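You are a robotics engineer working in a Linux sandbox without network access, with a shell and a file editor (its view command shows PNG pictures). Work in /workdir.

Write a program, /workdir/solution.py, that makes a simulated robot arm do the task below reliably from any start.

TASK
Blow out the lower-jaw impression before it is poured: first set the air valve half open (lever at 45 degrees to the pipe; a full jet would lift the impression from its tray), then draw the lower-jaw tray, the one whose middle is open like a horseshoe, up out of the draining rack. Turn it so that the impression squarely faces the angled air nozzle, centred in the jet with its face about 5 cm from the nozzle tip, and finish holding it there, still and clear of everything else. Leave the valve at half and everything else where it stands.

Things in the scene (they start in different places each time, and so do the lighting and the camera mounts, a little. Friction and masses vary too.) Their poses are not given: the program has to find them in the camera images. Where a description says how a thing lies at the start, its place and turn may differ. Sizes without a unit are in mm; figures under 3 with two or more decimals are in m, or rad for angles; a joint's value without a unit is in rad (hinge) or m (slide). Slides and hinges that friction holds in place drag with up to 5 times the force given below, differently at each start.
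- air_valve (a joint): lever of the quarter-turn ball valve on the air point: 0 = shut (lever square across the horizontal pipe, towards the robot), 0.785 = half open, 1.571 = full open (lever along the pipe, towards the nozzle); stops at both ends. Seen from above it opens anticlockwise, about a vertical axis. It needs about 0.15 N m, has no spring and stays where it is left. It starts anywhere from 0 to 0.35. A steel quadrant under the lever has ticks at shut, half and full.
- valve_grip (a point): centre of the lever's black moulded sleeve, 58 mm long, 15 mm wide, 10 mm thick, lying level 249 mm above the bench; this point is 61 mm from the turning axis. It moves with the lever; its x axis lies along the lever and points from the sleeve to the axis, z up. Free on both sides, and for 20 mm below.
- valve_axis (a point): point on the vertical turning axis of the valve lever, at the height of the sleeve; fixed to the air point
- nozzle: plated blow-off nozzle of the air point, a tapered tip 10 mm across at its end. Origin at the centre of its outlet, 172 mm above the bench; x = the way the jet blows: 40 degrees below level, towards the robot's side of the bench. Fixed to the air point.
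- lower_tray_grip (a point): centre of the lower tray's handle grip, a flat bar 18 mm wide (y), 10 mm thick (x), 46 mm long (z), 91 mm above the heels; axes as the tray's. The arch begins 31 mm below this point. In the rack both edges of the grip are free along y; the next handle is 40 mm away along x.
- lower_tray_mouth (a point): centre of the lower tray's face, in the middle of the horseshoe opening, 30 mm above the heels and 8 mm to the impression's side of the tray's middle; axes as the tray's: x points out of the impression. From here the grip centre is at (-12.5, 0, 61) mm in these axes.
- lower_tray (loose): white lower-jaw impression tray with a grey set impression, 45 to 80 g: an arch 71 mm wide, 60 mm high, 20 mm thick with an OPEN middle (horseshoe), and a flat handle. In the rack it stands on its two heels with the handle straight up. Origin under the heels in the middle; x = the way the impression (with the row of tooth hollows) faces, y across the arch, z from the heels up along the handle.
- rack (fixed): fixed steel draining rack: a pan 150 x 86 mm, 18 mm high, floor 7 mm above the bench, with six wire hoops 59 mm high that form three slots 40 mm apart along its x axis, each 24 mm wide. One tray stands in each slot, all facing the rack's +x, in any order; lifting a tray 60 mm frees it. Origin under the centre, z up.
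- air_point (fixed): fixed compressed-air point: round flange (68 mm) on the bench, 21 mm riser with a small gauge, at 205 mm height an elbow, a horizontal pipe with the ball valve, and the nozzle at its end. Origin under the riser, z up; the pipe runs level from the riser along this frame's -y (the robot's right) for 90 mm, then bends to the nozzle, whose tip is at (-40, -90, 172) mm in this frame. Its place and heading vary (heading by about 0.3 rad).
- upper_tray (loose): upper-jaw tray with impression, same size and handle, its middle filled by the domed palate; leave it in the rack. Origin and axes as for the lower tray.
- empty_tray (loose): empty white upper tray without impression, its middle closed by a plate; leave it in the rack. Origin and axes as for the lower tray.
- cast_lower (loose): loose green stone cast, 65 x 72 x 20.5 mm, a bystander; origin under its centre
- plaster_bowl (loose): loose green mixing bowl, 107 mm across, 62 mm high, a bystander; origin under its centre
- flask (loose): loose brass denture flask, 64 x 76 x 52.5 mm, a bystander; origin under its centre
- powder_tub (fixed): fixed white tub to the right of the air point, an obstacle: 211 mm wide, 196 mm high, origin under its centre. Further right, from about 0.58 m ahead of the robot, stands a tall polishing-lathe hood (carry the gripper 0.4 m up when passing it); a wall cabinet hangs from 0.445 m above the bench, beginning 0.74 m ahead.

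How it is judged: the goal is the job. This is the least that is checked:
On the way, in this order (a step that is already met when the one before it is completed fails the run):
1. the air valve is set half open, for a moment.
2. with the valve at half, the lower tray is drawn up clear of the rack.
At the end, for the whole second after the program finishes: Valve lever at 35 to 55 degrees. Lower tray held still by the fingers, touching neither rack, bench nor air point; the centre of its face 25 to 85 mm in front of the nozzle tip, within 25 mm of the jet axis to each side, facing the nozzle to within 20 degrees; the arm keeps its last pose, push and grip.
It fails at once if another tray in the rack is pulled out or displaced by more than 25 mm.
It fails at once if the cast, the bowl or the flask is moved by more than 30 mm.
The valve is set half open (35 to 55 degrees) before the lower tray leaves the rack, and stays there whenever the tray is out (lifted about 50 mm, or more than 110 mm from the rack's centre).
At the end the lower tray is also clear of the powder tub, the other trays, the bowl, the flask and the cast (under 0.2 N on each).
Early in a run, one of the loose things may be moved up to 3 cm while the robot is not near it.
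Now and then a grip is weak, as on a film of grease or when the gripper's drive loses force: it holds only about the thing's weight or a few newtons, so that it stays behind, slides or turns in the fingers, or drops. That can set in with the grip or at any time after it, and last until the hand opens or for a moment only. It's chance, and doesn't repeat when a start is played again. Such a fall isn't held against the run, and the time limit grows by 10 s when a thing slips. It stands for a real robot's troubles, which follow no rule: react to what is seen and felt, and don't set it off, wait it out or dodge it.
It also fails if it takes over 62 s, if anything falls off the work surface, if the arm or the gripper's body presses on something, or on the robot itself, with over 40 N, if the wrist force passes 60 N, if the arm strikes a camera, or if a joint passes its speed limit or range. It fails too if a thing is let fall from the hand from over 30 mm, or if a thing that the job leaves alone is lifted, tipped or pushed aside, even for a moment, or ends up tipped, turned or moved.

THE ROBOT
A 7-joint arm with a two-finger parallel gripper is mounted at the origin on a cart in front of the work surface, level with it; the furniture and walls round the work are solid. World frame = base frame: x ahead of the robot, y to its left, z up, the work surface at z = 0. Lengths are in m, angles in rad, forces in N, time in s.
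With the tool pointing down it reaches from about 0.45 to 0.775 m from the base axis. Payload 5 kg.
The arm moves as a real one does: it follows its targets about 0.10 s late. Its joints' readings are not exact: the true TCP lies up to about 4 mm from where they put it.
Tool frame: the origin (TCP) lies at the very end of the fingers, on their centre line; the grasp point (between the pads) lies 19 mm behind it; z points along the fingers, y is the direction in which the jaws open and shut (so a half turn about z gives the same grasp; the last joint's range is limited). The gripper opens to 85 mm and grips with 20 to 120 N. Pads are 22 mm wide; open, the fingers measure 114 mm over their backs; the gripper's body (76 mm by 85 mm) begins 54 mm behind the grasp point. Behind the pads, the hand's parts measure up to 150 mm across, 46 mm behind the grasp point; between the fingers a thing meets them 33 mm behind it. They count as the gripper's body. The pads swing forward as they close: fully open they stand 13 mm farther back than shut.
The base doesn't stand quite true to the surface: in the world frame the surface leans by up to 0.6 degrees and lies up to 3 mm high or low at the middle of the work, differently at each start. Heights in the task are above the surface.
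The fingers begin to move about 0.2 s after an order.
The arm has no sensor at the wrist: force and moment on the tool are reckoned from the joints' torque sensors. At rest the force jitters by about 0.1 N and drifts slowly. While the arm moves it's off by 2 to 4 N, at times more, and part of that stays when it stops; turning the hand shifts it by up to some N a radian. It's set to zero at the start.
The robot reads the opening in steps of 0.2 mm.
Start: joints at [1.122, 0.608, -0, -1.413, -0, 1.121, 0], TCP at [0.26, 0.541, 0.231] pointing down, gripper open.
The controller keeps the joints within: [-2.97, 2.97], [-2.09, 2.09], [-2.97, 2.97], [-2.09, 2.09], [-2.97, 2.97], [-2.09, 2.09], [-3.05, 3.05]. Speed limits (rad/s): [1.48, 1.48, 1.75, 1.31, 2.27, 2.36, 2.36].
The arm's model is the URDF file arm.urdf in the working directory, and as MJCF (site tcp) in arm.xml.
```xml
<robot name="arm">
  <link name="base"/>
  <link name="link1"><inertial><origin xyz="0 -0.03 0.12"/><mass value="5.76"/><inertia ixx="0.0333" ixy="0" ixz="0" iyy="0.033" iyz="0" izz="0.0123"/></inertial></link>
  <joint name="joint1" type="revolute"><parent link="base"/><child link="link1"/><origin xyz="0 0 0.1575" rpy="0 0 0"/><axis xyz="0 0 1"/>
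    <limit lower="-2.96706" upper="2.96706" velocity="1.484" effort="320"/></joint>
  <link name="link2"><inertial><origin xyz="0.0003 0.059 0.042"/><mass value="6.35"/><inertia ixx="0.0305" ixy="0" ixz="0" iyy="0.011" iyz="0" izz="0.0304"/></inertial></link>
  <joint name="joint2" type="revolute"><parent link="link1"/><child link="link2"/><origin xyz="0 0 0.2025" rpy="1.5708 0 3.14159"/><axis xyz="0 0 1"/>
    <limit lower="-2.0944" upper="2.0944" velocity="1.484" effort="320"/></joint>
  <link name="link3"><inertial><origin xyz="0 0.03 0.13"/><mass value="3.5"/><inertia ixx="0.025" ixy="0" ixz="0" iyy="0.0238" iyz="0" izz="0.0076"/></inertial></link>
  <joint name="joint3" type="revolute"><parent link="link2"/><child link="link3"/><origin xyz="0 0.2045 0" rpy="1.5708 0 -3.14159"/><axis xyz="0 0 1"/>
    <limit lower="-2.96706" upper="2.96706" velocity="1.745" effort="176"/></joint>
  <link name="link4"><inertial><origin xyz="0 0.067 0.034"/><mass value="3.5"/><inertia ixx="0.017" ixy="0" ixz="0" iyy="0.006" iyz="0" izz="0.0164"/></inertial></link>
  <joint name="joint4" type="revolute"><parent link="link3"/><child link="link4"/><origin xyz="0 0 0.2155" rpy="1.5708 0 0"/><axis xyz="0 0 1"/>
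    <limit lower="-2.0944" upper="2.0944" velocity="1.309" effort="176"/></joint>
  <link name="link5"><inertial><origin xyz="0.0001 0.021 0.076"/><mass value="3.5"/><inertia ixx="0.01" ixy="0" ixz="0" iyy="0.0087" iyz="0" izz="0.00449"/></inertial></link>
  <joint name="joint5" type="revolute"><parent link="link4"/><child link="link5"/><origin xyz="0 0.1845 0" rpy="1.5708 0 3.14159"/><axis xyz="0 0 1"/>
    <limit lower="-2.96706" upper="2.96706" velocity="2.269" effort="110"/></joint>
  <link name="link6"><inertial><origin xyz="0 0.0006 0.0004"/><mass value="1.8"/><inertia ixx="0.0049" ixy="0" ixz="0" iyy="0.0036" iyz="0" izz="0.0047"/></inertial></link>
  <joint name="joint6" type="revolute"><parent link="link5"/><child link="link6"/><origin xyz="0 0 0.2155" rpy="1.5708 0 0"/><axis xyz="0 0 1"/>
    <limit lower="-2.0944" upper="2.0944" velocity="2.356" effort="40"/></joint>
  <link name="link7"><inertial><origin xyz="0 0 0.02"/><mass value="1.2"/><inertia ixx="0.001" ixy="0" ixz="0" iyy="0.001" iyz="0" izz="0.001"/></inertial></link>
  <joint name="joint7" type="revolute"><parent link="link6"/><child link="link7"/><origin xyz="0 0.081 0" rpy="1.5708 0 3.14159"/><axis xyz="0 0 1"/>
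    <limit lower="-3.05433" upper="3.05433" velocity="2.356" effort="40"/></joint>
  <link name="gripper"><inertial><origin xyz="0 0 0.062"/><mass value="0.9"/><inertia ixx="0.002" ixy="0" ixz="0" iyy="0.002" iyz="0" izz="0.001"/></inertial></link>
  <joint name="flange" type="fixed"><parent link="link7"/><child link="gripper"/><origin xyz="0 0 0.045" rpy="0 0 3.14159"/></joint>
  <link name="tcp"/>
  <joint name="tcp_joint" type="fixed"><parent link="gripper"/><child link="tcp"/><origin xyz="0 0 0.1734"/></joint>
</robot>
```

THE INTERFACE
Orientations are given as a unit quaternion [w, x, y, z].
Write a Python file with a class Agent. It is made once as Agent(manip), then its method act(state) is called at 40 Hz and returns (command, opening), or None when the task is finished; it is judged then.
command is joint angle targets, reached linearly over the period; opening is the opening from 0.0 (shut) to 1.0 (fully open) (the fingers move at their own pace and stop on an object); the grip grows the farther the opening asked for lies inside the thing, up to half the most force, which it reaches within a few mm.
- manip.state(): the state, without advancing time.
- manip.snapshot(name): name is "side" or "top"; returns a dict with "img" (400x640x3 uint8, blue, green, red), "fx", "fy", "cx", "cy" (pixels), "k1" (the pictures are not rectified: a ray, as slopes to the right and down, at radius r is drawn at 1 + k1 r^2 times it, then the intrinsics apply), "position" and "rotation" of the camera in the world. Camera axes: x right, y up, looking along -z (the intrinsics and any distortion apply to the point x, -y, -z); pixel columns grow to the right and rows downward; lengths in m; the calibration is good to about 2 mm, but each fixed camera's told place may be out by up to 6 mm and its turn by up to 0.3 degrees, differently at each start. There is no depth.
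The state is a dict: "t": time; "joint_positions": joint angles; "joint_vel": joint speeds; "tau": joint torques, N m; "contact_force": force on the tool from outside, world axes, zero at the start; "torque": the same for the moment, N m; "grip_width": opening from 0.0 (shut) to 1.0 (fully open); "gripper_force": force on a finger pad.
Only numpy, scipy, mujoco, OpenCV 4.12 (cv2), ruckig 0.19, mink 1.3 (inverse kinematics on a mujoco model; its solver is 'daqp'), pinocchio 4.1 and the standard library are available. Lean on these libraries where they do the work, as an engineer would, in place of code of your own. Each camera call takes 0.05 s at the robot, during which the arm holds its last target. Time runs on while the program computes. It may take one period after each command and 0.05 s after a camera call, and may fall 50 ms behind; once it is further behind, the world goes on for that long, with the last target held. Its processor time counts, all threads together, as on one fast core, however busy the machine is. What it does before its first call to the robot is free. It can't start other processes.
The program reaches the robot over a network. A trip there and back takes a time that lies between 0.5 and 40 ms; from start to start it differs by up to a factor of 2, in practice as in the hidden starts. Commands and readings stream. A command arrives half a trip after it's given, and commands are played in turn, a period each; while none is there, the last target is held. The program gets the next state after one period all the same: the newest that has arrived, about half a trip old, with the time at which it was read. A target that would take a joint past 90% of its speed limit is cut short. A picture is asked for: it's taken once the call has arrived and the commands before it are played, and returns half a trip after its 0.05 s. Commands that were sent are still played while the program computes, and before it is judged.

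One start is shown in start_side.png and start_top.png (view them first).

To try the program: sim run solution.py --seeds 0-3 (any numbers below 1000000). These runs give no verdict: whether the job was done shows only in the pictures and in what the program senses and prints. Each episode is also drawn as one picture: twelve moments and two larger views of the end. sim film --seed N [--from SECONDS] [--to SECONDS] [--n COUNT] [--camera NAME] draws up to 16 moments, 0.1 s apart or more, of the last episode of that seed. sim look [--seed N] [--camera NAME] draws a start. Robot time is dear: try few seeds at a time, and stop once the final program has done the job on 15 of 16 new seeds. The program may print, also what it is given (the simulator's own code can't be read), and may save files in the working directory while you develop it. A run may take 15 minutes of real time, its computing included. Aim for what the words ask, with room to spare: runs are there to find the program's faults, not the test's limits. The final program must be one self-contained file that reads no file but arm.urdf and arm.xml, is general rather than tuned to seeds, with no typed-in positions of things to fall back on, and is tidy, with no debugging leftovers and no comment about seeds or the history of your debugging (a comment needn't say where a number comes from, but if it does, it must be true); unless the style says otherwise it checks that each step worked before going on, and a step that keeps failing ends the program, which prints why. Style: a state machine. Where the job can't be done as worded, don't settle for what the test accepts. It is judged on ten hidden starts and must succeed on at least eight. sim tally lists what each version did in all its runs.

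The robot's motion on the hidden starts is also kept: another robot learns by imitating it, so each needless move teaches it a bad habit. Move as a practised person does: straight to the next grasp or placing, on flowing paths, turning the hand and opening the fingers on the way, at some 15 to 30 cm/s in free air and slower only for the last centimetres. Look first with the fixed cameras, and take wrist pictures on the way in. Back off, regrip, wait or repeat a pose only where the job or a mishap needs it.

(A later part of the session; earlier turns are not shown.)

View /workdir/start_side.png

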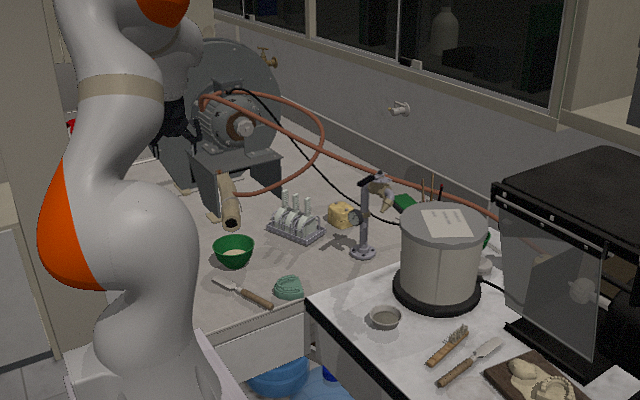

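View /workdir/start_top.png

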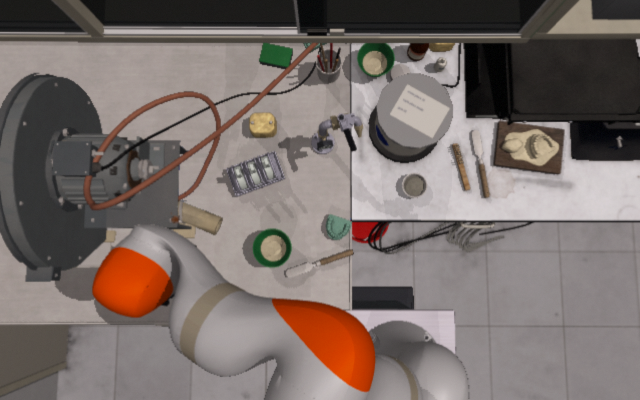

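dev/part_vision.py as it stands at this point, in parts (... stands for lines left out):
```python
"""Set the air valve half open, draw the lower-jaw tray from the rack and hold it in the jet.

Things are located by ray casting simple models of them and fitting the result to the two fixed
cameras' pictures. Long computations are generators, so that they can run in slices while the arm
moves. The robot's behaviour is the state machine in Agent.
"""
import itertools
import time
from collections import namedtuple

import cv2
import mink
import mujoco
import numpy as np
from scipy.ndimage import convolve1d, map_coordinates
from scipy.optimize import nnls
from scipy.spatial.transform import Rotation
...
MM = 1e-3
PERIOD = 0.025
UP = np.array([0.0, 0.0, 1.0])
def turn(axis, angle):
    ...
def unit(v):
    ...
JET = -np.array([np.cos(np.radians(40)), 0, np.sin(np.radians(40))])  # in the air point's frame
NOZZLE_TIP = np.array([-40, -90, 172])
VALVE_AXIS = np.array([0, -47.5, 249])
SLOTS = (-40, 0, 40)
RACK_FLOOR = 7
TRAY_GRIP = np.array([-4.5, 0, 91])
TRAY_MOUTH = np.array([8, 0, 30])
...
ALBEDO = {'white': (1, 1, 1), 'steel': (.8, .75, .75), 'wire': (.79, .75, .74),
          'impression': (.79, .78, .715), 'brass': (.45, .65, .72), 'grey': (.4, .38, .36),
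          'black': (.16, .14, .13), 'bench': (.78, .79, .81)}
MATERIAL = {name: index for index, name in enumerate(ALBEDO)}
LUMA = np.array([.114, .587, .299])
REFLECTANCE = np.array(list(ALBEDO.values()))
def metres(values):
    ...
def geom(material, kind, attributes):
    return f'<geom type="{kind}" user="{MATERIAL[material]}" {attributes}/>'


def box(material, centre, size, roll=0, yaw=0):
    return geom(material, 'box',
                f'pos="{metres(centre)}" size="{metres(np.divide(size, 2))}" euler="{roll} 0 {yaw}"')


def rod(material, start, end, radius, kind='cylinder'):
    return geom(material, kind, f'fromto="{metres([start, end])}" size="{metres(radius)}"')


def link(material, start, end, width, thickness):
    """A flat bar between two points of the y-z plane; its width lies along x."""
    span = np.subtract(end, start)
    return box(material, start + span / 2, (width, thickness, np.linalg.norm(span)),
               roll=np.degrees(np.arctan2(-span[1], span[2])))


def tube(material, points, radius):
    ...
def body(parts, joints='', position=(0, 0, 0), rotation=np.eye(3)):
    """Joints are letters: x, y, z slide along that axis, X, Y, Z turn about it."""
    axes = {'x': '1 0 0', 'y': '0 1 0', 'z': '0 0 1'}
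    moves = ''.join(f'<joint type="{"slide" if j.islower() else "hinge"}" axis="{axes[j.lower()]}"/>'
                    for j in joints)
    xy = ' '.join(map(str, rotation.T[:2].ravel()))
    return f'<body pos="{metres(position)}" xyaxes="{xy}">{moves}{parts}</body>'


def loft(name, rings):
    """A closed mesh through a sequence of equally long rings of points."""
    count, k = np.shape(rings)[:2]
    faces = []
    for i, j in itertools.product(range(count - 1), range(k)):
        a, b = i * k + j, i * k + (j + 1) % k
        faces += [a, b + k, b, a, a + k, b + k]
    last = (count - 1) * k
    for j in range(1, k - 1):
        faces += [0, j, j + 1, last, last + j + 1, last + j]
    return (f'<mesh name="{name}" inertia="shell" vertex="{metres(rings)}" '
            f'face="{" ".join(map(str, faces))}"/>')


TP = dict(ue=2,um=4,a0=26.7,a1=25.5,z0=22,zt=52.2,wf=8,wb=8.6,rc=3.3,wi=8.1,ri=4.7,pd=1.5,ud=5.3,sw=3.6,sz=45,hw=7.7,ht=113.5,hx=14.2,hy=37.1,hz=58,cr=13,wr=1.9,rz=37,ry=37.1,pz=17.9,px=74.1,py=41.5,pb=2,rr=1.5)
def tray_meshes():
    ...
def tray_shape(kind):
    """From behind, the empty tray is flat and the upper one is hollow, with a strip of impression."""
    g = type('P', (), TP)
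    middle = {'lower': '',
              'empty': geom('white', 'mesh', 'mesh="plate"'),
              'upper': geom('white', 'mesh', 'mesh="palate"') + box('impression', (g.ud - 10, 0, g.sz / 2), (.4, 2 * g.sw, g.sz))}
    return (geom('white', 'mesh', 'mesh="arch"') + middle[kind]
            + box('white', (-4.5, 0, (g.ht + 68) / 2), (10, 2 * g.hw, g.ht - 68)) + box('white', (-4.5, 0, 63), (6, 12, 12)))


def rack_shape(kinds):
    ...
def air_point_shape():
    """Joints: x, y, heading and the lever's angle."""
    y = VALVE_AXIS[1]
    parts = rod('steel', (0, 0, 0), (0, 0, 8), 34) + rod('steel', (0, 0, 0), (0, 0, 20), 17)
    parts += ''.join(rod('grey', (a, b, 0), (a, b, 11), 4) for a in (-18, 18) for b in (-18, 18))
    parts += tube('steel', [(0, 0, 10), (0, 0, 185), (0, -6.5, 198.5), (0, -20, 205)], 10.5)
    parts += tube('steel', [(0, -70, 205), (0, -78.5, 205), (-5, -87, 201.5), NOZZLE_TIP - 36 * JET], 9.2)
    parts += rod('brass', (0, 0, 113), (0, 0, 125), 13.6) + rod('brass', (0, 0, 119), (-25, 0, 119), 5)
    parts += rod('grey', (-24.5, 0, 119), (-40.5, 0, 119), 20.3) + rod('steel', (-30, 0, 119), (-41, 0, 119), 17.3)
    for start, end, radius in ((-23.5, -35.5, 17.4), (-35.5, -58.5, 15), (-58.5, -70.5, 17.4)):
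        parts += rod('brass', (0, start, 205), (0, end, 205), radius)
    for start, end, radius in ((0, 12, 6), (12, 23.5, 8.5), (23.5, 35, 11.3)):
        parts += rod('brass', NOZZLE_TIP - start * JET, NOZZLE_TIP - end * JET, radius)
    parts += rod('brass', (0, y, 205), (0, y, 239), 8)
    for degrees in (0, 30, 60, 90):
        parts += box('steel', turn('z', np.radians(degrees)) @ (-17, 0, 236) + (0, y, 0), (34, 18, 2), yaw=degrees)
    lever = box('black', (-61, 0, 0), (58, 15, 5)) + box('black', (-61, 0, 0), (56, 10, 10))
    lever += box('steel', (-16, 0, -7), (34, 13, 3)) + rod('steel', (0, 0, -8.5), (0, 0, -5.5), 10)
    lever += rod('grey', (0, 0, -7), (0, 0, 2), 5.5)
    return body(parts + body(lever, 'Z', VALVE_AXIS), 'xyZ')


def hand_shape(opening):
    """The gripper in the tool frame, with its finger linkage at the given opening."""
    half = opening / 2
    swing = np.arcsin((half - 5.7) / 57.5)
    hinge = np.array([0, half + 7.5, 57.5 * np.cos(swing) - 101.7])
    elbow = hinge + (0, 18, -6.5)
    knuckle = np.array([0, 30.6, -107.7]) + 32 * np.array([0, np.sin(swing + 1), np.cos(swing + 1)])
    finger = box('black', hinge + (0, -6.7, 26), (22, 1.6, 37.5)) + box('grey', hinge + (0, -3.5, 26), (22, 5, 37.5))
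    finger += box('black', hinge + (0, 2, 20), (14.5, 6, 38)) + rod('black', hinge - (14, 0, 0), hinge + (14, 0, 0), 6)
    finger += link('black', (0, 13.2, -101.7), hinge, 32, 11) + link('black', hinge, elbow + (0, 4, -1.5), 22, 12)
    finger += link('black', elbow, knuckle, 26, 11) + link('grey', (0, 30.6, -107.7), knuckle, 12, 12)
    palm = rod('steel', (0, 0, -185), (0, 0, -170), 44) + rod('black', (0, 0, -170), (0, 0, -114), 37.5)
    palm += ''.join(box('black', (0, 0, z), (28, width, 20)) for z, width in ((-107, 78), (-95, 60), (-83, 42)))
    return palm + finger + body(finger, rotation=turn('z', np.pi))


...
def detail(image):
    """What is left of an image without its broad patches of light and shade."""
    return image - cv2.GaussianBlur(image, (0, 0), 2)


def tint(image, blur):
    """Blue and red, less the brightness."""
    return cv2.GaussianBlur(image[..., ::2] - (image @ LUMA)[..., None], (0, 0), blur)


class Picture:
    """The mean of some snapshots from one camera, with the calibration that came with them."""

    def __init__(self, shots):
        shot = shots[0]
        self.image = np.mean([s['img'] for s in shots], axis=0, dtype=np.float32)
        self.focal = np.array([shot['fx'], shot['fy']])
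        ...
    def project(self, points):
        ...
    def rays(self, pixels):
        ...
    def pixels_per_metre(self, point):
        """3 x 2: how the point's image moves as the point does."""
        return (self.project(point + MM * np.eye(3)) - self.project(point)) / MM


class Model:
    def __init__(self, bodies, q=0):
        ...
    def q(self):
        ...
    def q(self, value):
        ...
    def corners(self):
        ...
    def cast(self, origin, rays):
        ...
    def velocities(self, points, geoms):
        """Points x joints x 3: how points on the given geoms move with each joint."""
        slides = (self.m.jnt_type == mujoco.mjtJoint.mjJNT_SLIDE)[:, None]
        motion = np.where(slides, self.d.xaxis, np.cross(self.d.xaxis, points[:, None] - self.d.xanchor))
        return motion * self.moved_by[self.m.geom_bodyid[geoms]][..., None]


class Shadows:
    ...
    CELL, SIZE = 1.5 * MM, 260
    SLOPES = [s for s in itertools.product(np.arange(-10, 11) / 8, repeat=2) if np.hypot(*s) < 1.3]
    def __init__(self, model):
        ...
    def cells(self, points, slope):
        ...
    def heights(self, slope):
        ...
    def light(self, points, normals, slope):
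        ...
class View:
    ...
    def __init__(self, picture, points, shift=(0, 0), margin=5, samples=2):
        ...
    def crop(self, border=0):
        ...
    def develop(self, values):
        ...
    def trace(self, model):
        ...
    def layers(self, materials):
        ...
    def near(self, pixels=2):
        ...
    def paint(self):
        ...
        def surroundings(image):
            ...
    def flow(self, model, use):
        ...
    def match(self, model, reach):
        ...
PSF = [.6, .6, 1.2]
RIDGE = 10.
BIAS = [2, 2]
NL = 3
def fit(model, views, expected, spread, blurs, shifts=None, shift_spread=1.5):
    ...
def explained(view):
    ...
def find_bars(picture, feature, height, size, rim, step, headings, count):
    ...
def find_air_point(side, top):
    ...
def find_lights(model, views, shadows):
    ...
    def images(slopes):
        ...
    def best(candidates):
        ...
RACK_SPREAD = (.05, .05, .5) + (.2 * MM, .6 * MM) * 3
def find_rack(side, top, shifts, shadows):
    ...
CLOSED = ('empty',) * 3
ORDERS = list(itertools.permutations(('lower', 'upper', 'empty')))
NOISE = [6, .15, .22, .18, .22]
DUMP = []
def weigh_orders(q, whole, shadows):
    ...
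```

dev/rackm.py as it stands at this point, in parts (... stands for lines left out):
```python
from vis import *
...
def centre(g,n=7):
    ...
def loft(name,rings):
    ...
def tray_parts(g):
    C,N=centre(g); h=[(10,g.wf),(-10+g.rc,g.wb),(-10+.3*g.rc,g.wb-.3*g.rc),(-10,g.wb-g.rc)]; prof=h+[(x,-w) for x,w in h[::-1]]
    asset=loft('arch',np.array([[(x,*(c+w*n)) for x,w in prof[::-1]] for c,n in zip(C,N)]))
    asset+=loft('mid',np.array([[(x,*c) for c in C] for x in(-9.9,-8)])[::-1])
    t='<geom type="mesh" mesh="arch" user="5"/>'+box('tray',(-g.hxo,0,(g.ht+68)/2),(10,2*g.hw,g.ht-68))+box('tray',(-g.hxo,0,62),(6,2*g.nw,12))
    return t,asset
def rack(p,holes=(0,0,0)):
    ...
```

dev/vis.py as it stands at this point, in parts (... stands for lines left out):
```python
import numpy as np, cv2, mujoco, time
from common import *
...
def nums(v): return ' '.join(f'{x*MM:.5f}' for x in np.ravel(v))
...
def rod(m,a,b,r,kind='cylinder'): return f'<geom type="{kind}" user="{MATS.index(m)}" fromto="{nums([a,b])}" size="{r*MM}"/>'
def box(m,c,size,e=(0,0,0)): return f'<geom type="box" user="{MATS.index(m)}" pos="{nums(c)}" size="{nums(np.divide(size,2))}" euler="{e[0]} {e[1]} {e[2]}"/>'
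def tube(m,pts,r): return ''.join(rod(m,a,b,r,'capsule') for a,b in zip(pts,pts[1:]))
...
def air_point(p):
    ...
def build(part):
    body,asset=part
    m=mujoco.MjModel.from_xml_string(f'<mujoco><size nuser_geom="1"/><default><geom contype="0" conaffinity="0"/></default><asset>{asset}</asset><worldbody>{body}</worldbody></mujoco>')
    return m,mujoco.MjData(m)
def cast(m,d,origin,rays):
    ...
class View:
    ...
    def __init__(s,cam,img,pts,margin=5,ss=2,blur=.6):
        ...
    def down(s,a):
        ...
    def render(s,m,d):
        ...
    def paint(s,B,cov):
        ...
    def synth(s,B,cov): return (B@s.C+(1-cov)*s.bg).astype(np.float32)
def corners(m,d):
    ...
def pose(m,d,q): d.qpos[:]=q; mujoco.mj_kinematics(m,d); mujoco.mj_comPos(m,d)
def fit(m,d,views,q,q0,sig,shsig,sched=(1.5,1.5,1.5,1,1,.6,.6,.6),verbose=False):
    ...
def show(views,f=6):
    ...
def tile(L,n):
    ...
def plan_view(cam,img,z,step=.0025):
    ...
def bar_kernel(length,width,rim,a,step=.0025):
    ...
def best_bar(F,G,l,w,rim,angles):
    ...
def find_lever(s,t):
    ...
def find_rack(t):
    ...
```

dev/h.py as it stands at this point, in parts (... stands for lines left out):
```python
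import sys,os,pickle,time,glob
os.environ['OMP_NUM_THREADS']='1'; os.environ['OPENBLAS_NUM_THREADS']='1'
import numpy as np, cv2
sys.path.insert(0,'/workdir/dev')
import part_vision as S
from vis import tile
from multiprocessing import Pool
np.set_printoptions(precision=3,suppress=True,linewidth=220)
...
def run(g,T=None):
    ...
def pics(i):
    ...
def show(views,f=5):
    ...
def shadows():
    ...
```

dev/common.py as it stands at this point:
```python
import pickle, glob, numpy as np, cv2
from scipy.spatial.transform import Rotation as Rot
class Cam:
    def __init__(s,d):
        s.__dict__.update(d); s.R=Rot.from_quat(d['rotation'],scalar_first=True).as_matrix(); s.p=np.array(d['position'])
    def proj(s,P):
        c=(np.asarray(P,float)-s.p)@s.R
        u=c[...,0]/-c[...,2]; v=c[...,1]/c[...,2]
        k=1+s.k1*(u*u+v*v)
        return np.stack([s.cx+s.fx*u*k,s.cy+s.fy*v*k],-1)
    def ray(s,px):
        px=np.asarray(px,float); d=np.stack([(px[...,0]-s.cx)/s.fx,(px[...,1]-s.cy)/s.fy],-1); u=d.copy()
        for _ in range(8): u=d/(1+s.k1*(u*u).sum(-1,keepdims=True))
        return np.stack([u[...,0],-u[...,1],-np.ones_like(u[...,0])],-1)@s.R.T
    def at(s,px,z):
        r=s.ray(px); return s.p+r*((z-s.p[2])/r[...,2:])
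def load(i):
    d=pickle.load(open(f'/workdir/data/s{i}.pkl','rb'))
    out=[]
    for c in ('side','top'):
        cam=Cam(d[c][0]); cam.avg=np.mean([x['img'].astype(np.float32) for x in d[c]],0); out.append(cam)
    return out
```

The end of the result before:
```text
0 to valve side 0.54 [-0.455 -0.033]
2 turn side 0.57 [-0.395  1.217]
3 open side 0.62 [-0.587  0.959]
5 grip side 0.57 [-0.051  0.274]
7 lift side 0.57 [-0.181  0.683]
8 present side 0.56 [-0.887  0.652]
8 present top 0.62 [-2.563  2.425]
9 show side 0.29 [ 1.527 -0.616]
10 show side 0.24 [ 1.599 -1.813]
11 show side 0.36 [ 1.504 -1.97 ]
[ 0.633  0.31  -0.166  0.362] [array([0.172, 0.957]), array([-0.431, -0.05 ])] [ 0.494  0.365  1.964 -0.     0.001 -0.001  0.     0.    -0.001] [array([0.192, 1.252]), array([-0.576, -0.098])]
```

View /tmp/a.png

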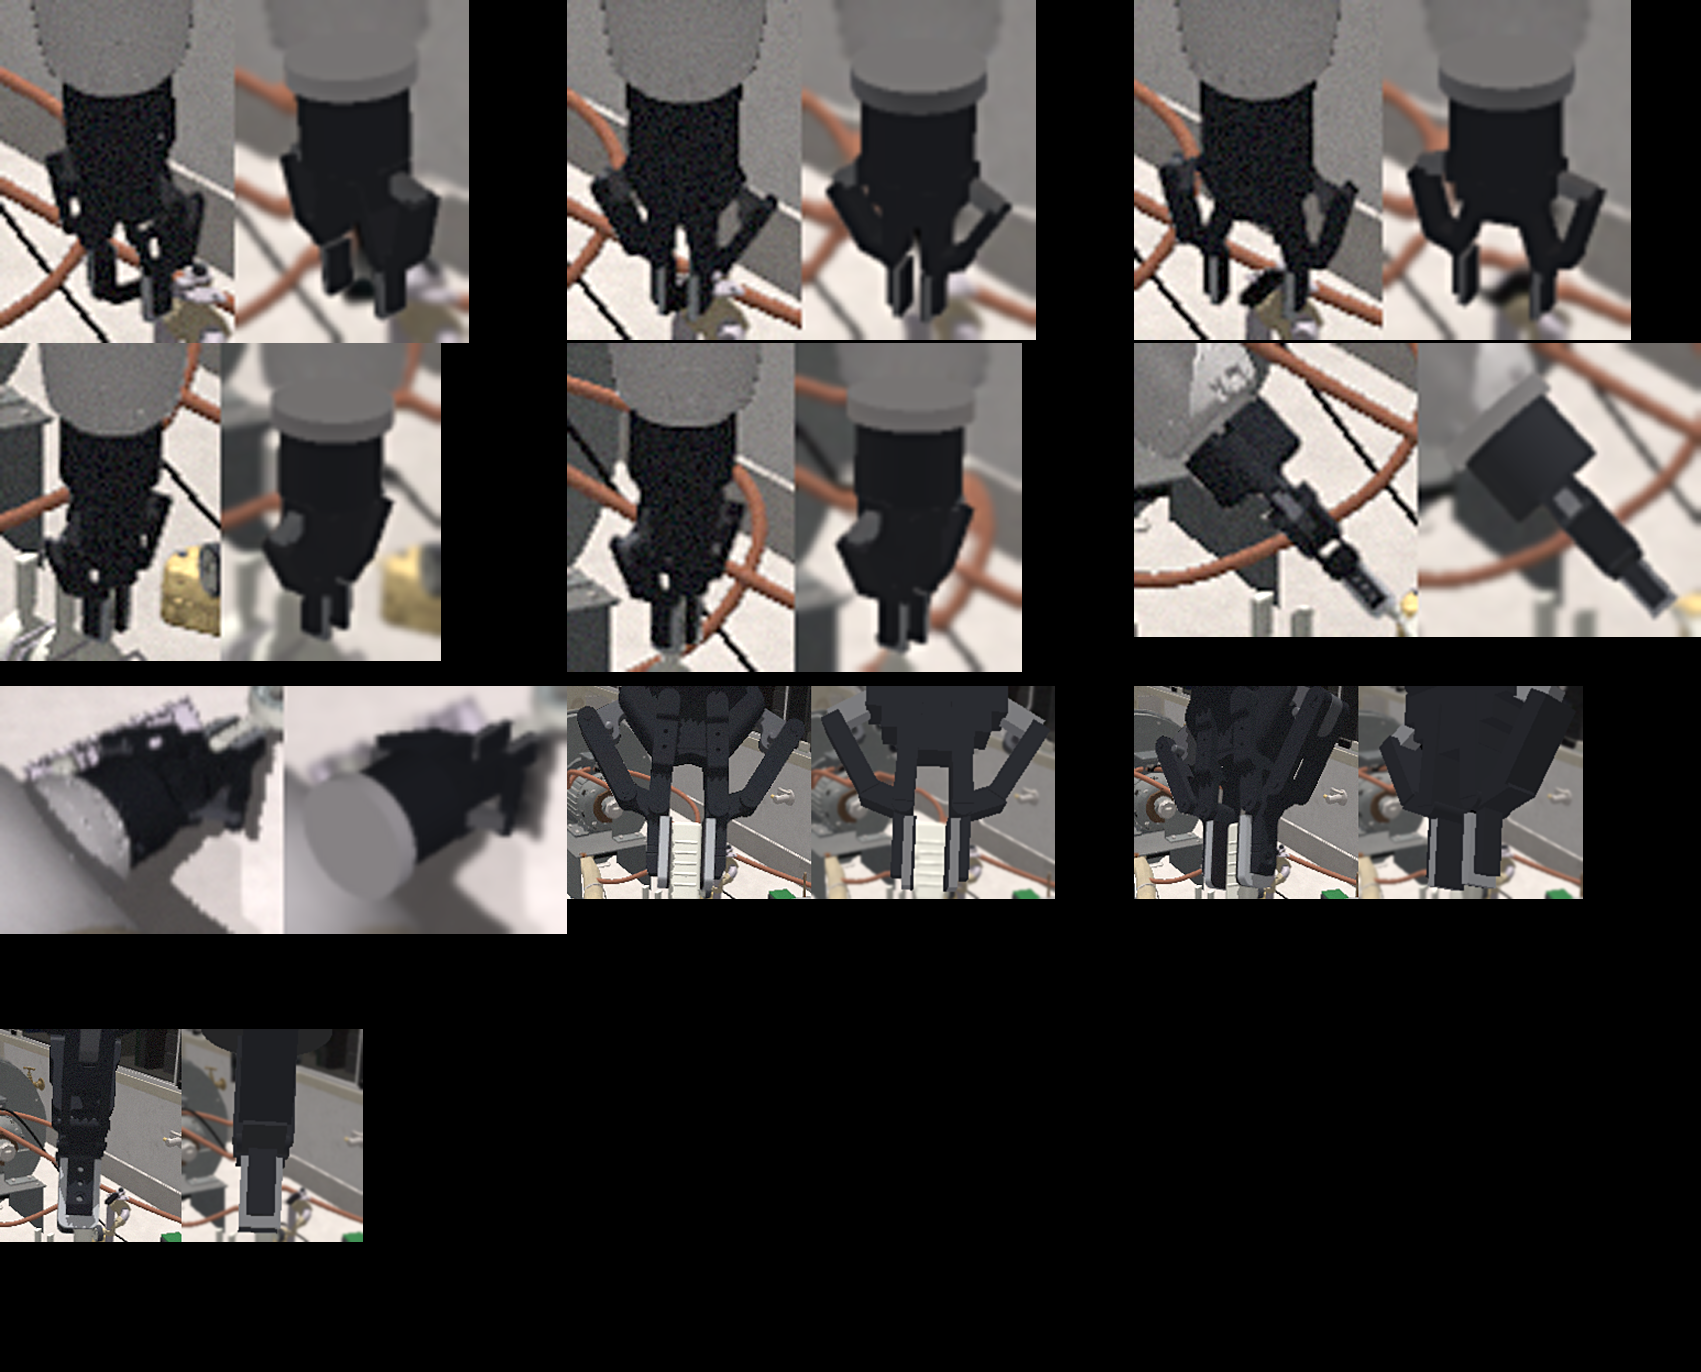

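```bash
cd /workdir/dev; sed -n '/^class View/,$p' part_vision.py
```

```text
class View:
    """A window of a picture, and a model's likeness in it.

    shift is how far the picture lies, in pixels, from where the told calibration puts it.
    """

    def __init__(self, picture, points, shift=(0, 0), margin=5, samples=2):
        self.picture, self.samples, self.shift = picture, samples, np.array(shift, float)
        outline = picture.project(points) + self.shift
        size = picture.image.shape[1::-1]
        self.low = np.clip(outline.min(0) - margin, 10, np.subtract(size, 20)).astype(int)
        self.high = np.clip(outline.max(0) + margin + 1, self.low + 8, np.subtract(size, 10)).astype(int)
        self.size = self.high - self.low
        self.image = self.crop()
        grid = np.mgrid[:self.size[1] * samples, :self.size[0] * samples][::-1].reshape(2, -1).T
        self.rays = picture.rays(self.low + (grid + .5) / samples - .5)
        near = picture.rays((self.low + self.high) / 2 + np.array([[0, 0], [1, 0], [0, 1]]))
        self.ray_step = near[1:] - near[0]
        self.shadows, self.lights = None, []

    def crop(self, border=0):
        (u0, v0), (u1, v1) = self.low - border, self.high + border
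        return self.picture.image[v0:v1, u0:u1]

    def develop(self, values):
        """Turn values per ray into values per pixel, with the camera's blur and sharpening."""
        values = values.astype(np.float32).reshape(*self.size[::-1] * self.samples, -1)
        n = self.samples
        values = sum(values[i::n, j::n] for i in range(n) for j in range(n)) / n ** 2
        shape = values.shape
        values = cv2.GaussianBlur(values, (5, 5), PSF[0])
        if self.picture.k1 < -.05:
            values += PSF[1] * (values - cv2.GaussianBlur(values, (7, 7), PSF[2]))
        return values.reshape(shape)

    def trace(self, model):
        """Find what each ray meets; those that miss the model end on the bench."""
        eye, rays = self.picture.position, self.rays - self.shift @ self.ray_step
        parts = []
        for chunk in np.array_split(rays, len(rays) // 4000 + 1):
            parts.append(model.cast(eye, chunk))
            yield
        self.geoms, distance, self.normals = map(np.concatenate, zip(*parts))
        hit = self.geoms >= 0
        self.depth = np.where(hit, distance, -eye[2] / rays[:, 2])
        self.normals[~hit] = UP
        self.points = eye + rays * self.depth[:, None]
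        self.material = np.where(hit, model.m.geom_user[self.geoms, 0], MATERIAL['bench']).astype(int)
        self.cover = self.develop(hit)[..., 0]
        if self.shadows:
            axes = model.d.xmat[1].reshape(3, 3).T
            self.own_normals = (axes @ self.normals.T).astype(np.float32)
            self.own_points = (axes @ (self.points + BIAS[0] * MM * self.normals - model.d.xpos[1]).T).astype(np.float32)
        yield

    def layers(self, materials):
        """Rows x columns x materials x lights: each material's image under each light."""
        lights = [np.ones(len(self.rays)), -self.normals @ self.rays[len(self.rays) // 2],
                  np.maximum(self.normals[:, 2], 0)]
        lights += [self.shadows.light(self.own_points, self.own_normals, s) for s in self.lights]
        lights = np.stack(lights, 1).astype(np.float32)
        return np.stack([self.develop(lights * (self.material == k)[:, None]) for k in materials], 2)

    def near(self, pixels=2):
        return cv2.dilate((self.cover > .2).astype(np.uint8), np.ones((2 * pixels + 1,) * 2, np.uint8)) > 0

    def paint(self):
        """Fit the lights' colours to the picture, and return the model's image under them."""
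        self.materials = np.union1d(self.material, MATERIAL['bench'])
        layers = self.layers(self.materials)
        use = self.near(4) if self.shadows else self.cover > .3
        albedo = REFLECTANCE[self.materials]
        clear = cv2.erode((np.abs(self.cover) < .03).astype(np.float32), np.ones((3, 3), np.uint8))

        def surroundings(image):
            blurs = [cv2.GaussianBlur(np.dstack([image * clear[..., None], clear]), (0, 0), s) for s in (1.2, 4)]
            mixed = blurs[0] + .01 * blurs[1]
            return mixed[..., :3] / (mixed[..., 3:] + 1e-6) * (1 - self.cover[..., None])

        if not self.shadows:
            layers[:, :, -1] = 0
            self.background = surroundings(self.image)
        seen = (self.image if self.shadows else self.image - self.background)[use]
        flat = layers[use].reshape(len(seen), -1)
        weight = np.ones(len(seen), np.float32)
        shared = np.kron(albedo.T[..., None], np.eye(layers.shape[3]))
        for _ in range(2):
            normal, right = (flat.T * weight) @ flat, (flat.T * weight) @ seen
            self.lamps = np.empty((layers.shape[3], 3))
            for channel, mix in enumerate(shared):
                root = np.linalg.cholesky(mix.T @ normal @ mix + 1e-3 * np.eye(mix.shape[1]))
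                self.lamps[:, channel] = nnls(root.T, np.linalg.solve(root, mix.T @ right[:, channel]))[0]
            common = (albedo[:, None] * self.lamps).reshape(-1, 3)
            self.colours = common + np.linalg.solve(normal + RIDGE * np.eye(len(normal)), right - normal @ common)
            weight = 1 / (1 + ((seen - flat @ self.colours) ** 2).mean(1) / 15 ** 2)
        image = (layers.reshape(*self.cover.shape, -1) @ self.colours).astype(np.float32)
        if self.shadows:
            self.background = surroundings(self.image - image)
        self.likeness = image + self.background
        return self.likeness

    def flow(self, model, use):
        """Pixels x joints x 2: how the nearest surface round each used pixel moves in the image."""
        depth = np.where(self.geoms >= 0, self.depth, 9).reshape(self.size[::-1] * self.samples)
        around = np.arange(-self.samples, 2 * self.samples)
        rows, columns = (np.clip(index[:, None] * self.samples + around, 0, limit - 1)
                         for index, limit in zip(np.nonzero(use), depth.shape))
        index = (rows[:, :, None] * depth.shape[1] + columns[:, None]).reshape(len(rows), -1)
        index = index[np.arange(len(index)), depth.ravel()[index].argmin(1)]
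        scale = self.picture.pixels_per_metre(np.median(self.points[index], axis=0))
        return model.velocities(self.points[index], self.geoms[index]) @ scale

    def match(self, model, reach):
        """The share of the picture's contrast that the model explains, for each further shift within reach."""
        yield from self.trace(model)
        use = self.near()
        albedo = REFLECTANCE[self.material, 1] * (self.geoms >= 0)
        lit, steel = albedo * np.maximum(self.normals[:, 2], 0), self.material == MATERIAL['steel']
        parts = detail(self.develop(np.c_[albedo, lit * steel, lit * ~steel, self.geoms < 0]))[use]
        parts -= parts.mean(0)
        windows = np.lib.stride_tricks.sliding_window_view(detail(self.crop(reach).mean(2)), use.shape)[..., use]
        windows = windows - windows.mean(-1, keepdims=True)
        gains = np.maximum(windows @ np.linalg.pinv(parts).T, (0, 0, 0, -np.inf))
        residual = np.einsum('uvi,ij,uvj->uv', gains, parts.T @ parts, gains) - 2 * (gains * (windows @ parts)).sum(-1)
        return (-residual / ((windows ** 2).sum(-1) + 1)).T


PSF = [.6, .6, 1.2]
RIDGE = 10.
BIAS = [2, 2]
NL = 3


def fit(model, views, expected, spread, blurs, shifts=None, shift_spread=1.5):
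    """Move the model's joints and the views' shifts until the likenesses match the pictures.

    Each entry of blurs is one Gauss-Newton step. Returns the share of contrast that is explained.
    """
    n = len(model.q)
    prior = np.r_[expected, np.zeros(2 * len(views)) if shifts is None else np.ravel(shifts)]
    stiffness = np.r_[spread, [shift_spread] * (2 * len(views))] ** -2.0
    for blur in blurs:
        state = np.r_[model.q, np.ravel([view.shift for view in views])]
        normal, right = np.diag(stiffness), stiffness * (prior - state)
        for k, view in enumerate(views):
            yield from view.trace(model)
            likeness = view.paint()
            yield
            use = view.cover > .05
            smooth = cv2.GaussianBlur(likeness, (0, 0), blur)
            error = cv2.GaussianBlur(view.image - likeness, (0, 0), blur)[use]
            gradient = np.stack([cv2.Sobel(smooth, -1, 1 - a, a, ksize=1, scale=.5)[use] for a in (0, 1)], -1)
            flow = np.zeros((len(error), len(state), 2))
            flow[:, :n] = view.flow(model, use)
            flow[:, n + 2 * k:n + 2 * k + 2] = np.eye(2)
            weight = (1 + (error ** 2).mean(1) / 15 ** 2) ** -.25 / 20
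            jacobian = (-gradient @ flow.transpose(0, 2, 1) * weight[:, None, None]).reshape(-1, len(state))
            normal += jacobian.T @ jacobian
            right += jacobian.T @ (error * weight[:, None]).ravel()
            yield
        state += 1.4 * np.linalg.solve(normal, right)
        model.q = state[:n]
        for view, shift in zip(views, state[n:].reshape(-1, 2)):
            view.shift = shift
    return min(explained(view) for view in views)


def explained(view):
    use = view.near(1)
    seen = view.image[use]
    return 1 - np.abs(seen - view.likeness[use]).mean() / np.abs(seen - np.median(seen, axis=0)).mean()


# ---------------------------------------------------------------- finding things

def find_bars(picture, feature, height, size, rim, step, headings, count):
    """The best places in reach of the arm for a level rectangle that is richer in feature than its rim."""
    x, y = np.mgrid[.35:.75:step, -.1:.65:step]
    places = np.dstack([x, y, np.full_like(x, height)])
    plan = cv2.remap(feature, picture.project(places).astype(np.float32), None, cv2.INTER_LINEAR)
    half = int((np.hypot(*size) / 2 + rim) / step) + 1
    offsets = np.mgrid[-half:half + 1, -half:half + 1].transpose(1, 2, 0) * step
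    scores = []
    for heading in headings:
        outside = (np.abs(offsets @ turn('z', heading)[:2, :2]) - np.divide(size, 2)).max(-1)
        inner = np.clip(.5 - outside / step, 0, 1)
        outer = np.clip(.5 - (outside - rim) / step, 0, 1) - inner
        scores.append(cv2.filter2D(plan, -1, inner / inner.sum() - outer / outer.sum()))
        yield
    best, best_heading = np.max(scores, axis=0), np.argmax(scores, axis=0)
    found = []
    for _ in range(count):
        at = np.unravel_index(best.argmax(), best.shape)
        found.append((places[at], headings[best_heading[at]]))
        best[np.linalg.norm(places - places[at], axis=2) < size[0] / 2] = -np.inf
    return found


def find_air_point(side, top):
    """Returns the fitted model, the side and top views' shifts, and how well it fits."""
    darkness = -np.log(top.image.max(2) + 15)
    sleeves = yield from find_bars(top, darkness, VALVE_AXIS[2] * MM, (.058, .015), .008, .003,
                                   np.radians(np.arange(-35, 90, 8)), 3)
    model, trials = Model(air_point_shape()), []
    for (place, heading), lever in itertools.product(sleeves, (.08, .27)):
        origin = place + turn('z', heading) @ (.061, 0, 0) - turn('z', heading - lever) @ VALVE_AXIS * MM
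        model.q = *origin[:2], heading - lever, lever
        score, shifts = 0, []
        for picture, reach in ((side, 8), (top, 2)):
            shares = yield from View(picture, model.corners(), margin=3, samples=1).match(model, reach)
            score += shares.max()
            shifts.append(np.subtract(np.unravel_index(shares.argmax(), shares.shape), reach))
        trials.append((score, model.q, shifts))
    _, model.q, shifts = max(trials, key=lambda trial: trial[0])
    views = [View(p, model.corners(), s) for p, s in zip((side, top), shifts)]
    quality = yield from fit(model, views, model.q, (.05, .05, .5, .5), (1.5, 1.2, 1, .7, .6, .5))
    return model, views, quality


def find_lights(model, views, shadows):
    """The two light directions whose shadows best explain the shading of upturned surfaces."""
    points, normals, shade, groups = [], [], [], []
    for k, view in enumerate(views):
        view.shadows = shadows
        yield from view.trace(model)
        rows, columns = view.cover.shape
        centres = np.arange(len(view.rays)).reshape(rows, view.samples, columns, view.samples)[:, 0, :, 0]
        blocks = view.material.reshape(rows, view.samples, columns, view.samples)
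        plain = blocks.min((1, 3)) == blocks.max((1, 3))
        use = plain & view.near(10) & (view.normals[centres, 2] > .6) & (view.material[centres] != MATERIAL['wire'])
        index, level = centres[use], np.log(view.image[use].mean(1) + 1)
        for material in np.unique(view.material[index]):
            same = view.material[index] == material
            level[same] = np.clip(level[same] - np.percentile(level[same], 80), -.8, .15)
        points.append(view.own_points[:, index])
        normals.append(view.own_normals[:, index])
        shade.append(level)
        groups.append(view.material[index] + k * len(MATERIAL))
    points, normals, shade, groups = map(np.hstack, (points, normals, shade, groups))
    known = np.c_[groups[:, None] == np.unique(groups), normals[2]].astype(np.float32)

    def images(slopes):
        rows = []
        for slope in slopes:
            rows.append(shadows.light(points, normals, slope))
            yield
        return np.array(rows)

    def best(candidates):
        basis = np.linalg.qr(known)[0]
        length = np.einsum('ij,ij->i', candidates, candidates) - ((candidates @ basis) ** 2).sum(1)
        return np.argmax(candidates @ (shade - basis @ (shade @ basis)) / np.sqrt(length.clip(0) + 1))

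    coarse = yield from images(shadows.SLOPES)
    lights = []
    for _ in range(NL):
        x, y = shadows.SLOPES[best(coarse)]
        slopes = [(x + i / 24, y + j / 24) for i in (-1, 0, 1) for j in (-1, 0, 1)]
        fine = yield from images(slopes)
        choice = best(fine)
        lights.append(slopes[choice])
        known = np.c_[known, fine[choice]]
    for view in views:
        view.lights = lights


RACK_SPREAD = (.05, .05, .5) + (.2 * MM, .6 * MM) * 3


def find_rack(side, top, shifts, shadows):
    """Returns the fitted model (with all trays closed), its side and top views, and how well it fits."""
    level = np.log(top.image.mean(2) + 10)
    edges = np.hypot(cv2.Sobel(level, -1, 1, 0, ksize=1), cv2.Sobel(level, -1, 0, 1, ksize=1))
    texture = cv2.GaussianBlur(np.clip(edges, .04, .14), (0, 0), 1)
    pans = yield from find_bars(top, texture, .018, (.155, .091), .015, .005, np.radians(np.arange(0, 180, 4)), 3)
    model, starts = Model(rack_shape(CLOSED)), []
    offsets = np.mgrid[-32:33, -32:33].reshape(2, -1).T * MM
    for place, heading in pans:
        model.q = *place[:2], heading, *[0] * 6
        scores = 0
        for picture, shift in zip((side, top), shifts):
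            shares = yield from View(picture, model.corners(), shift, margin=3).match(model, 10)
            scores += map_coordinates(shares, (offsets @ picture.pixels_per_metre(place)[:2]).T + 10, order=1)
            yield
        for _ in range(2):
            offset = offsets[scores.argmax()]
            starts.append((scores.max(), np.r_[place[:2] + offset, model.q[2:]]))
            scores[np.linalg.norm(offsets - offset, axis=1) < 5 * MM] = 0

    fits = []
    for _, start in sorted(starts, key=lambda entry: -entry[0])[:2]:
        model.q = start
        views = [View(p, model.corners(), s, margin=7) for p, s in zip((side, top), shifts)]
        yield from find_lights(model, views, shadows[CLOSED])
        quality = yield from fit(model, views, start, RACK_SPREAD[:3] + (1e-5,) * 6, (1.2, .8, .8), shifts, .05)
        fits.append((quality, model.q, views))
        if quality > .3:
            break
    _, model.q, views = max(fits, key=lambda entry: entry[0])
    yield from find_lights(model, views, shadows[CLOSED])
    views[0].paint()
    scores = yield from weigh_orders(model.q, views[0], shadows)
    model = Model(rack_shape(ORDERS[scores.argmax()]), model.q)
    for view in views:
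        view.shadows = shadows[ORDERS[scores.argmax()]]
    quality = yield from fit(model, views, model.q, RACK_SPREAD, (.7, .6, .5, .5), shifts, .3)
    scores = yield from weigh_orders(model.q, views[0], shadows)
    return model, views, quality, scores


CLOSED = ('empty',) * 3
ORDERS = list(itertools.permutations(('lower', 'upper', 'empty')))
NOISE = [6, .15, .22, .18, .22]
DUMP = []


def weigh_orders(q, whole, shadows):
    """Log likelihood of each order of the trays, from a side view in which the rack has been fitted.

    Only slivers of the two rear trays show. Where light may fall directly, shadows are uncertain,
    and so are edges; such pixels count for less.
    """
    colours = REFLECTANCE[:, None] * whole.lamps
    colours[whole.materials] = whole.colours.reshape(len(whole.materials), -1, 3)
    axes = turn('z', q[2])
    middles = np.array(list(itertools.product((-.05, .03), (-.022, .022), (.007, .052)))) @ axes.T + (*q[:2], 0)
    view = View(whole.picture, middles, whole.shift, margin=3, samples=3)
    view.lights = whole.lights
    directions = unit(np.array([(0, 0, 1)] + [(*slope, 1) for slope in view.lights])) @ axes.T
    likenesses, doubts = [], []
    for order in ORDERS:
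        model, view.shadows = Model(rack_shape(order), q), shadows[order]
        yield from view.trace(model)
        likenesses.append(np.einsum('hwml,mlc->hwc', view.layers(range(len(colours))), colours))
        direct = np.maximum(view.normals @ directions.T + .1, 0) @ (whole.lamps[2:] @ LUMA)
        wire, steel = (view.material == MATERIAL[name] for name in ('wire', 'steel'))
        doubts.append(view.develop(direct[:, None] * np.c_[~(wire | steel), wire, steel]).clip(0))
        yield
    DUMP[:] = view.image, np.array(likenesses), np.array(doubts)
    telling = np.ptp(likenesses, axis=0).max(-1) > 3
    scores = []
    for likeness, doubt in zip(likenesses, doubts):
        error = view.image - likeness
        bright = error @ LUMA
        edge = np.hypot(*np.gradient(likeness @ LUMA))
        variance = np.dstack([np.ones_like(edge), doubt, edge]) ** 2 @ np.square(NOISE)
        # The camera's colour is coarser than its brightness, and part of a colour error only follows the latter.
        off = (tint(view.image, .6) - tint(likeness, 1.1)).reshape(-1, 2)
        follows = np.c_[np.ones(len(off)), cv2.GaussianBlur(bright, (0, 0), 1.1).ravel()]
        off = np.linalg.norm(off - follows @ np.linalg.lstsq(follows, off)[0], axis=1).reshape(bright.shape)
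        cost = 2.5 * np.log1p(bright ** 2 / variance / 4) + .5 * np.log(variance) + 1.5 * np.log1p(off ** 2 / 2)
        scores.append(-cost[telling].sum())
    return np.array(scores)
```

```bash
cd /workdir; cat > solution.py <<'E'
"""Set the air valve half open, draw the lower-jaw tray from the rack and hold it in the jet.

Things are located by ray casting simple models of them and fitting the result to the pictures of
the two fixed cameras. Long computations are generators, so that they can run in slices while the
arm moves. The robot's behaviour is the state machine in Agent, at the end of the file.

Shapes are given in mm, everything else in m. Poses are 4 x 4 matrices.
"""
import itertools
import time
from collections import Counter, deque

import cv2
import mink
import mujoco
import numpy as np
from scipy.ndimage import map_coordinates
from scipy.optimize import nnls
from scipy.spatial.transform import Rotation

cv2.setNumThreads(1)

MM = 1e-3
PERIOD = 0.025
UP = np.array([0.0, 0.0, 1.0])


def turn(axis, angle):
    return Rotation.from_euler(axis, angle).as_matrix()


def pose(position=(0, 0, 0), rotation=np.eye(3)):
    return np.vstack([np.c_[rotation, position], (0, 0, 0, 1)])


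def moved(frame, offset):
    return pose(frame[:3, 3] + offset, frame[:3, :3])


def unit(vectors):
    return vectors / np.linalg.norm(vectors, axis=-1, keepdims=True)


def finish(job):
    """Run a sliced computation to its end and return its result."""
    try:
        while True:
            next(job)
    except StopIteration as end:
        return end.value


# ------------------------------------------------------------------------------------ shapes

JET_SLOPE = np.radians(40)
JET = -np.array([np.cos(JET_SLOPE), 0, np.sin(JET_SLOPE)])  # these three: in the air point's frame
NOZZLE_TIP = np.array([-40, -90, 172])
VALVE_AXIS = np.array([0, -47.5, 249])
SLOTS = (-40, 0, 40)  # in the rack's frame
RACK_FLOOR = 7
TRAY_GRIP = np.array([-4.5, 0, 91])  # these two: in the tray's frame
TRAY_MOUTH = np.array([8, 0, 30])
ORDERS = list(itertools.permutations(('lower', 'upper', 'empty')))
ALL_CLOSED = ('empty',) * 3

# Blue, green and red reflectance, relative to a tray's white.
COLOURS = {'white': (1, 1, 1), 'steel': (.8, .75, .75), 'wire': (.79, .75, .74),
           'impression': (.79, .78, .715), 'brass': (.45, .65, .72), 'grey': (.4, .38, .36),
           'black': (.16, .14, .13), 'bench': (.78, .79, .81)}
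MATERIAL = {name: index for index, name in enumerate(COLOURS)}
REFLECTANCE = np.array(list(COLOURS.values()))
LUMA = np.array([.114, .587, .299])


def metres(values):
    return ' '.join(f'{value * MM:.5f}' for value in np.ravel(values))


def geom(material, kind, attributes):
    return f'<geom type="{kind}" user="{MATERIAL[material]}" {attributes}/>'


def box(material, centre, size, roll=0, yaw=0):
    return geom(material, 'box',
                f'pos="{metres(centre)}" size="{metres(np.divide(size, 2))}" euler="{roll} 0 {yaw}"')


def rod(material, start, end, radius, kind='cylinder'):
    return geom(material, kind, f'fromto="{metres([start, end])}" size="{metres(radius)}"')


def tube(material, points, radius):
    return ''.join(rod(material, a, b, radius, 'capsule') for a, b in itertools.pairwise(points))


def link(material, start, end, width, thickness):
    """A flat bar between two points of the y-z plane; its width lies along x."""
    span = np.subtract(end, start)
    return box(material, start + span / 2, (width, thickness, np.linalg.norm(span)),
               roll=np.degrees(np.arctan2(-span[1], span[2])))


def body(parts, frame=pose(), joints=''):
    """Joints are letters: x, y, z slide along that axis, X, Y, Z turn about it."""
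    axes = {'x': '1 0 0', 'y': '0 1 0', 'z': '0 0 1'}
    joints = ''.join(f'<joint type="{"slide" if j.islower() else "hinge"}" axis="{axes[j.lower()]}"/>'
                     for j in joints)
    x_and_y = ' '.join(map(str, frame[:3, :2].T.ravel()))
    return f'<body pos="{metres(frame[:3, 3] / MM)}" xyaxes="{x_and_y}">{joints}{parts}</body>'


def loft(name, rings):
    """A closed mesh through a sequence of equally long rings of points."""
    count, size = np.shape(rings)[:2]
    faces = []
    for i, j in itertools.product(range(count - 1), range(size)):
        a, b = i * size + j, i * size + (j + 1) % size
        faces += [a, b + size, b, a, a + size, b + size]
    last = (count - 1) * size
    for j in range(1, size - 1):
        faces += [0, j, j + 1, last, last + j + 1, last + j]
    return (f'<mesh name="{name}" inertia="shell" vertex="{metres(rings)}" '
            f'face="{" ".join(map(str, faces))}"/>')


def tray_meshes():
    t = np.linspace(0, np.pi, 13)
    line = np.vstack([(26.7, 0), np.c_[25.5 * np.cos(t), 22 + 30.2 * np.sin(t)], (-26.7, 0)])
    outward = np.vstack([(1, 0), unit(np.c_[30.2 * np.cos(t), 25.5 * np.sin(t)]), (-1, 0)])
    section = ((10, -8), (-5.3, -8.1), (-8.6, -6.7), (-10, -3.4), (-10, 5.3), (-9, 7.6), (-6.7, 8.6), (10, 8))
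    vault = ((-8, -21, 36), (-6, -12, 46), (-4.7, -3.6, 48), (-4.7, 3.6, 48), (-6, 12, 46), (-8, 21, 36))
    return (loft('arch', [[(x, *(c + w * n)) for x, w in section] for c, n in zip(line, outward)])
            + loft('plate', [[(x, *c) for c in line] for x in (-6, -8.5)])
            + loft('palate', [[(0, y, 0), (0, y, z), (x, y, z), (x, y, 0)] for x, y, z in vault]))


MESHES = tray_meshes()


def tray_shape(kind):
    """From behind, the empty tray is flat and the upper one hollow, with a strip of impression showing."""
    middle = {'lower': '',
              'empty': geom('white', 'mesh', 'mesh="plate"'),
              'upper': geom('white', 'mesh', 'mesh="palate"') + box('impression', (-4.7, 0, 22.5), (.4, 7.2, 45))}
    handle = box('white', TRAY_GRIP, (10, 15.4, 45.5)) + box('white', (-4.5, 0, 63), (6, 12, 12))
    return geom('white', 'mesh', 'mesh="arch"') + middle[kind] + handle


def rack_shape(order):
    """Joints: the rack's x, y and heading, then each tray's play along x and y."""
    parts = box('steel', (0, 0, 4.5), (148.2, 83, 5))
    half = [(37.1, 7), (37.1, 45), (33.3, 54.2), (24.1, 58)]
    hoop = half + [(-y, z) for y, z in half[::-1]]
    for s in (1, -1):
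        parts += box('steel', (s * 73.6, 0, 10), (1, 83, 16)) + box('steel', (0, s * 41, 10), (148.2, 1, 16))
        parts += tube('wire', [(s * 74.1, -s * 41.5, 18), (s * 74.1, s * 41.5, 18), (-s * 74.1, s * 41.5, 18)], 1.5)
        parts += rod('wire', (-54, s * 37.1, 37), (54, s * 37.1, 37), 1.9)
        parts += ''.join(tube('wire', [(x + s * 14.2, y, z) for y, z in hoop], 1.9) for x in SLOTS)
    for kind, x in zip(order, SLOTS):
        parts += body(tray_shape(kind), pose((x * MM, 0, RACK_FLOOR * MM)), 'xy')
    return body(parts, joints='xyZ')


def air_point_shape():
    """Joints: x, y, heading and the lever's angle."""
    y = VALVE_AXIS[1]
    parts = rod('steel', (0, 0, 0), (0, 0, 8), 34) + rod('steel', (0, 0, 0), (0, 0, 20), 17)
    parts += ''.join(rod('grey', (a, b, 0), (a, b, 11), 4) for a in (-18, 18) for b in (-18, 18))
    parts += tube('steel', [(0, 0, 10), (0, 0, 185), (0, -6.5, 198.5), (0, -20, 205)], 10.5)
    parts += tube('steel', [(0, -70, 205), (0, -78.5, 205), (-5, -87, 201.5), NOZZLE_TIP - 36 * JET], 9.2)
    parts += rod('brass', (0, 0, 113), (0, 0, 125), 13.6) + rod('brass', (0, 0, 119), (-25, 0, 119), 5)
    parts += rod('grey', (-24.5, 0, 119), (-40.5, 0, 119), 20.3) + rod('steel', (-30, 0, 119), (-41, 0, 119), 17.3)
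    for start, end, radius in ((-23.5, -35.5, 17.4), (-35.5, -58.5, 15), (-58.5, -70.5, 17.4)):
        parts += rod('brass', (0, start, 205), (0, end, 205), radius)
    for start, end, radius in ((0, 12, 6), (12, 23.5, 8.5), (23.5, 35, 11.3)):
        parts += rod('brass', NOZZLE_TIP - start * JET, NOZZLE_TIP - end * JET, radius)
    parts += rod('brass', (0, y, 205), (0, y, 239), 8)
    for yaw in (0, 30, 60, 90):
        parts += box('steel', turn('z', np.radians(yaw)) @ (-17, 0, 236) + (0, y, 0), (34, 18, 2), yaw=yaw)
    lever = box('black', (-61, 0, 0), (58, 15, 5)) + box('black', (-61, 0, 0), (56, 10, 10))
    lever += box('steel', (-16, 0, -7), (34, 13, 3)) + rod('steel', (0, 0, -8.5), (0, 0, -5.5), 10)
    lever += rod('grey', (0, 0, -7), (0, 0, 2), 5.5)
    return body(parts + body(lever, pose(VALVE_AXIS * MM), 'Z'), joints='xyZ')


def hand_shape(opening):
    """The gripper in the tool frame, with its finger linkage at the given opening."""
    half = opening / 2
    swing = np.arcsin((half - 5.7) / 57.5)
    hinge = np.array([0, half + 7.5, 57.5 * np.cos(swing) - 101.7])
    elbow, crank = hinge + (0, 18, -6.5), np.array([0, 30.6, -107.7])
    knuckle = crank + 32 * np.array([0, np.sin(swing + 1), np.cos(swing + 1)])
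    finger = box('black', hinge + (0, -6.7, 26), (22, 1.6, 37.5)) + box('grey', hinge + (0, -3.5, 26), (22, 5, 37.5))
    finger += box('black', hinge + (0, 2, 20), (14.5, 6, 38)) + rod('black', hinge - (14, 0, 0), hinge + (14, 0, 0), 6)
    finger += link('black', (0, 13.2, -101.7), hinge, 32, 11) + link('black', hinge, elbow + (0, 4, -1.5), 22, 12)
    finger += link('black', elbow, knuckle, 26, 11) + link('grey', crank, knuckle, 12, 12)
    palm = rod('steel', (0, 0, -185), (0, 0, -170), 44) + rod('black', (0, 0, -170), (0, 0, -114), 37.5)
    palm += ''.join(box('black', (0, 0, z), (28, width, 20)) for z, width in ((-107, 78), (-95, 60), (-83, 42)))
    return palm + finger + body(finger, pose(rotation=turn('z', np.pi)))


# ------------------------------------------------------------------------------------ rendering and fitting

class Picture:
    """The mean of some snapshots from one camera, with the calibration that came with them."""

    def __init__(self, camera, shots):
        shot = shots[0]
        self.image = np.mean([s['img'] for s in shots], axis=0, dtype=np.float32)
        self.sharpened = camera == 'side'
        self.focal = np.array([shot['fx'], shot['fy']])
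        self.centre = np.array([shot['cx'], shot['cy']])
        self.k1 = shot['k1']
        self.position = np.array(shot['position'])
        self.axes = Rotation.from_quat(shot['rotation'], scalar_first=True).as_matrix() * (1, -1, -1)

    def project(self, points):
        local = (points - self.position) @ self.axes
        slope = local[..., :2] / local[..., 2:]
        return self.centre + self.focal * slope * (1 + self.k1 * (slope ** 2).sum(-1, keepdims=True))

    def rays(self, pixels):
        slope = drawn = (pixels - self.centre) / self.focal
        for _ in range(3):
            slope = drawn / (1 + self.k1 * (slope ** 2).sum(-1, keepdims=True))
        return unit(np.c_[slope, np.ones(len(slope))] @ self.axes.T)

    def pixels_per_metre(self, point):
        """3 x 2: how the point's image moves as the point does."""
        return (self.project(point + MM * np.eye(3)) - self.project(point)) / MM


class Model:
    """Shapes that rays can be cast at; q holds their joints' values."""

    def __init__(self, bodies, q=0):
        self.m = mujoco.MjModel.from_xml_string(
            '<mujoco><size nuser_geom="1"/><default><geom contype="0" conaffinity="0"/></default>'
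            f'<asset>{MESHES}</asset><worldbody>{bodies}</worldbody></mujoco>')
        self.d = mujoco.MjData(self.m)
        self.moved_by = np.zeros((self.m.nbody, self.m.njnt), bool)
        for b in range(1, self.m.nbody):
            self.moved_by[b] = self.moved_by[self.m.body_parentid[b]] | (self.m.jnt_bodyid == b)
        self.q = q

    @property
    def q(self):
        return self.d.qpos.copy()

    @q.setter
    def q(self, values):
        self.d.qpos[:] = values
        mujoco.mj_kinematics(self.m, self.d)
        mujoco.mj_comPos(self.m, self.d)

    def frame(self, index):
        """The pose of a body; they are numbered from 1 in the order of their opening tags."""
        return pose(self.d.xpos[index], self.d.xmat[index].reshape(3, 3))

    def corners(self):
        bounds = self.m.geom_aabb[:, None]
        local = bounds[..., :3] + bounds[..., 3:] * list(itertools.product((-1, 1), repeat=3))
        turned = local @ self.d.geom_xmat.reshape(-1, 3, 3).transpose(0, 2, 1)
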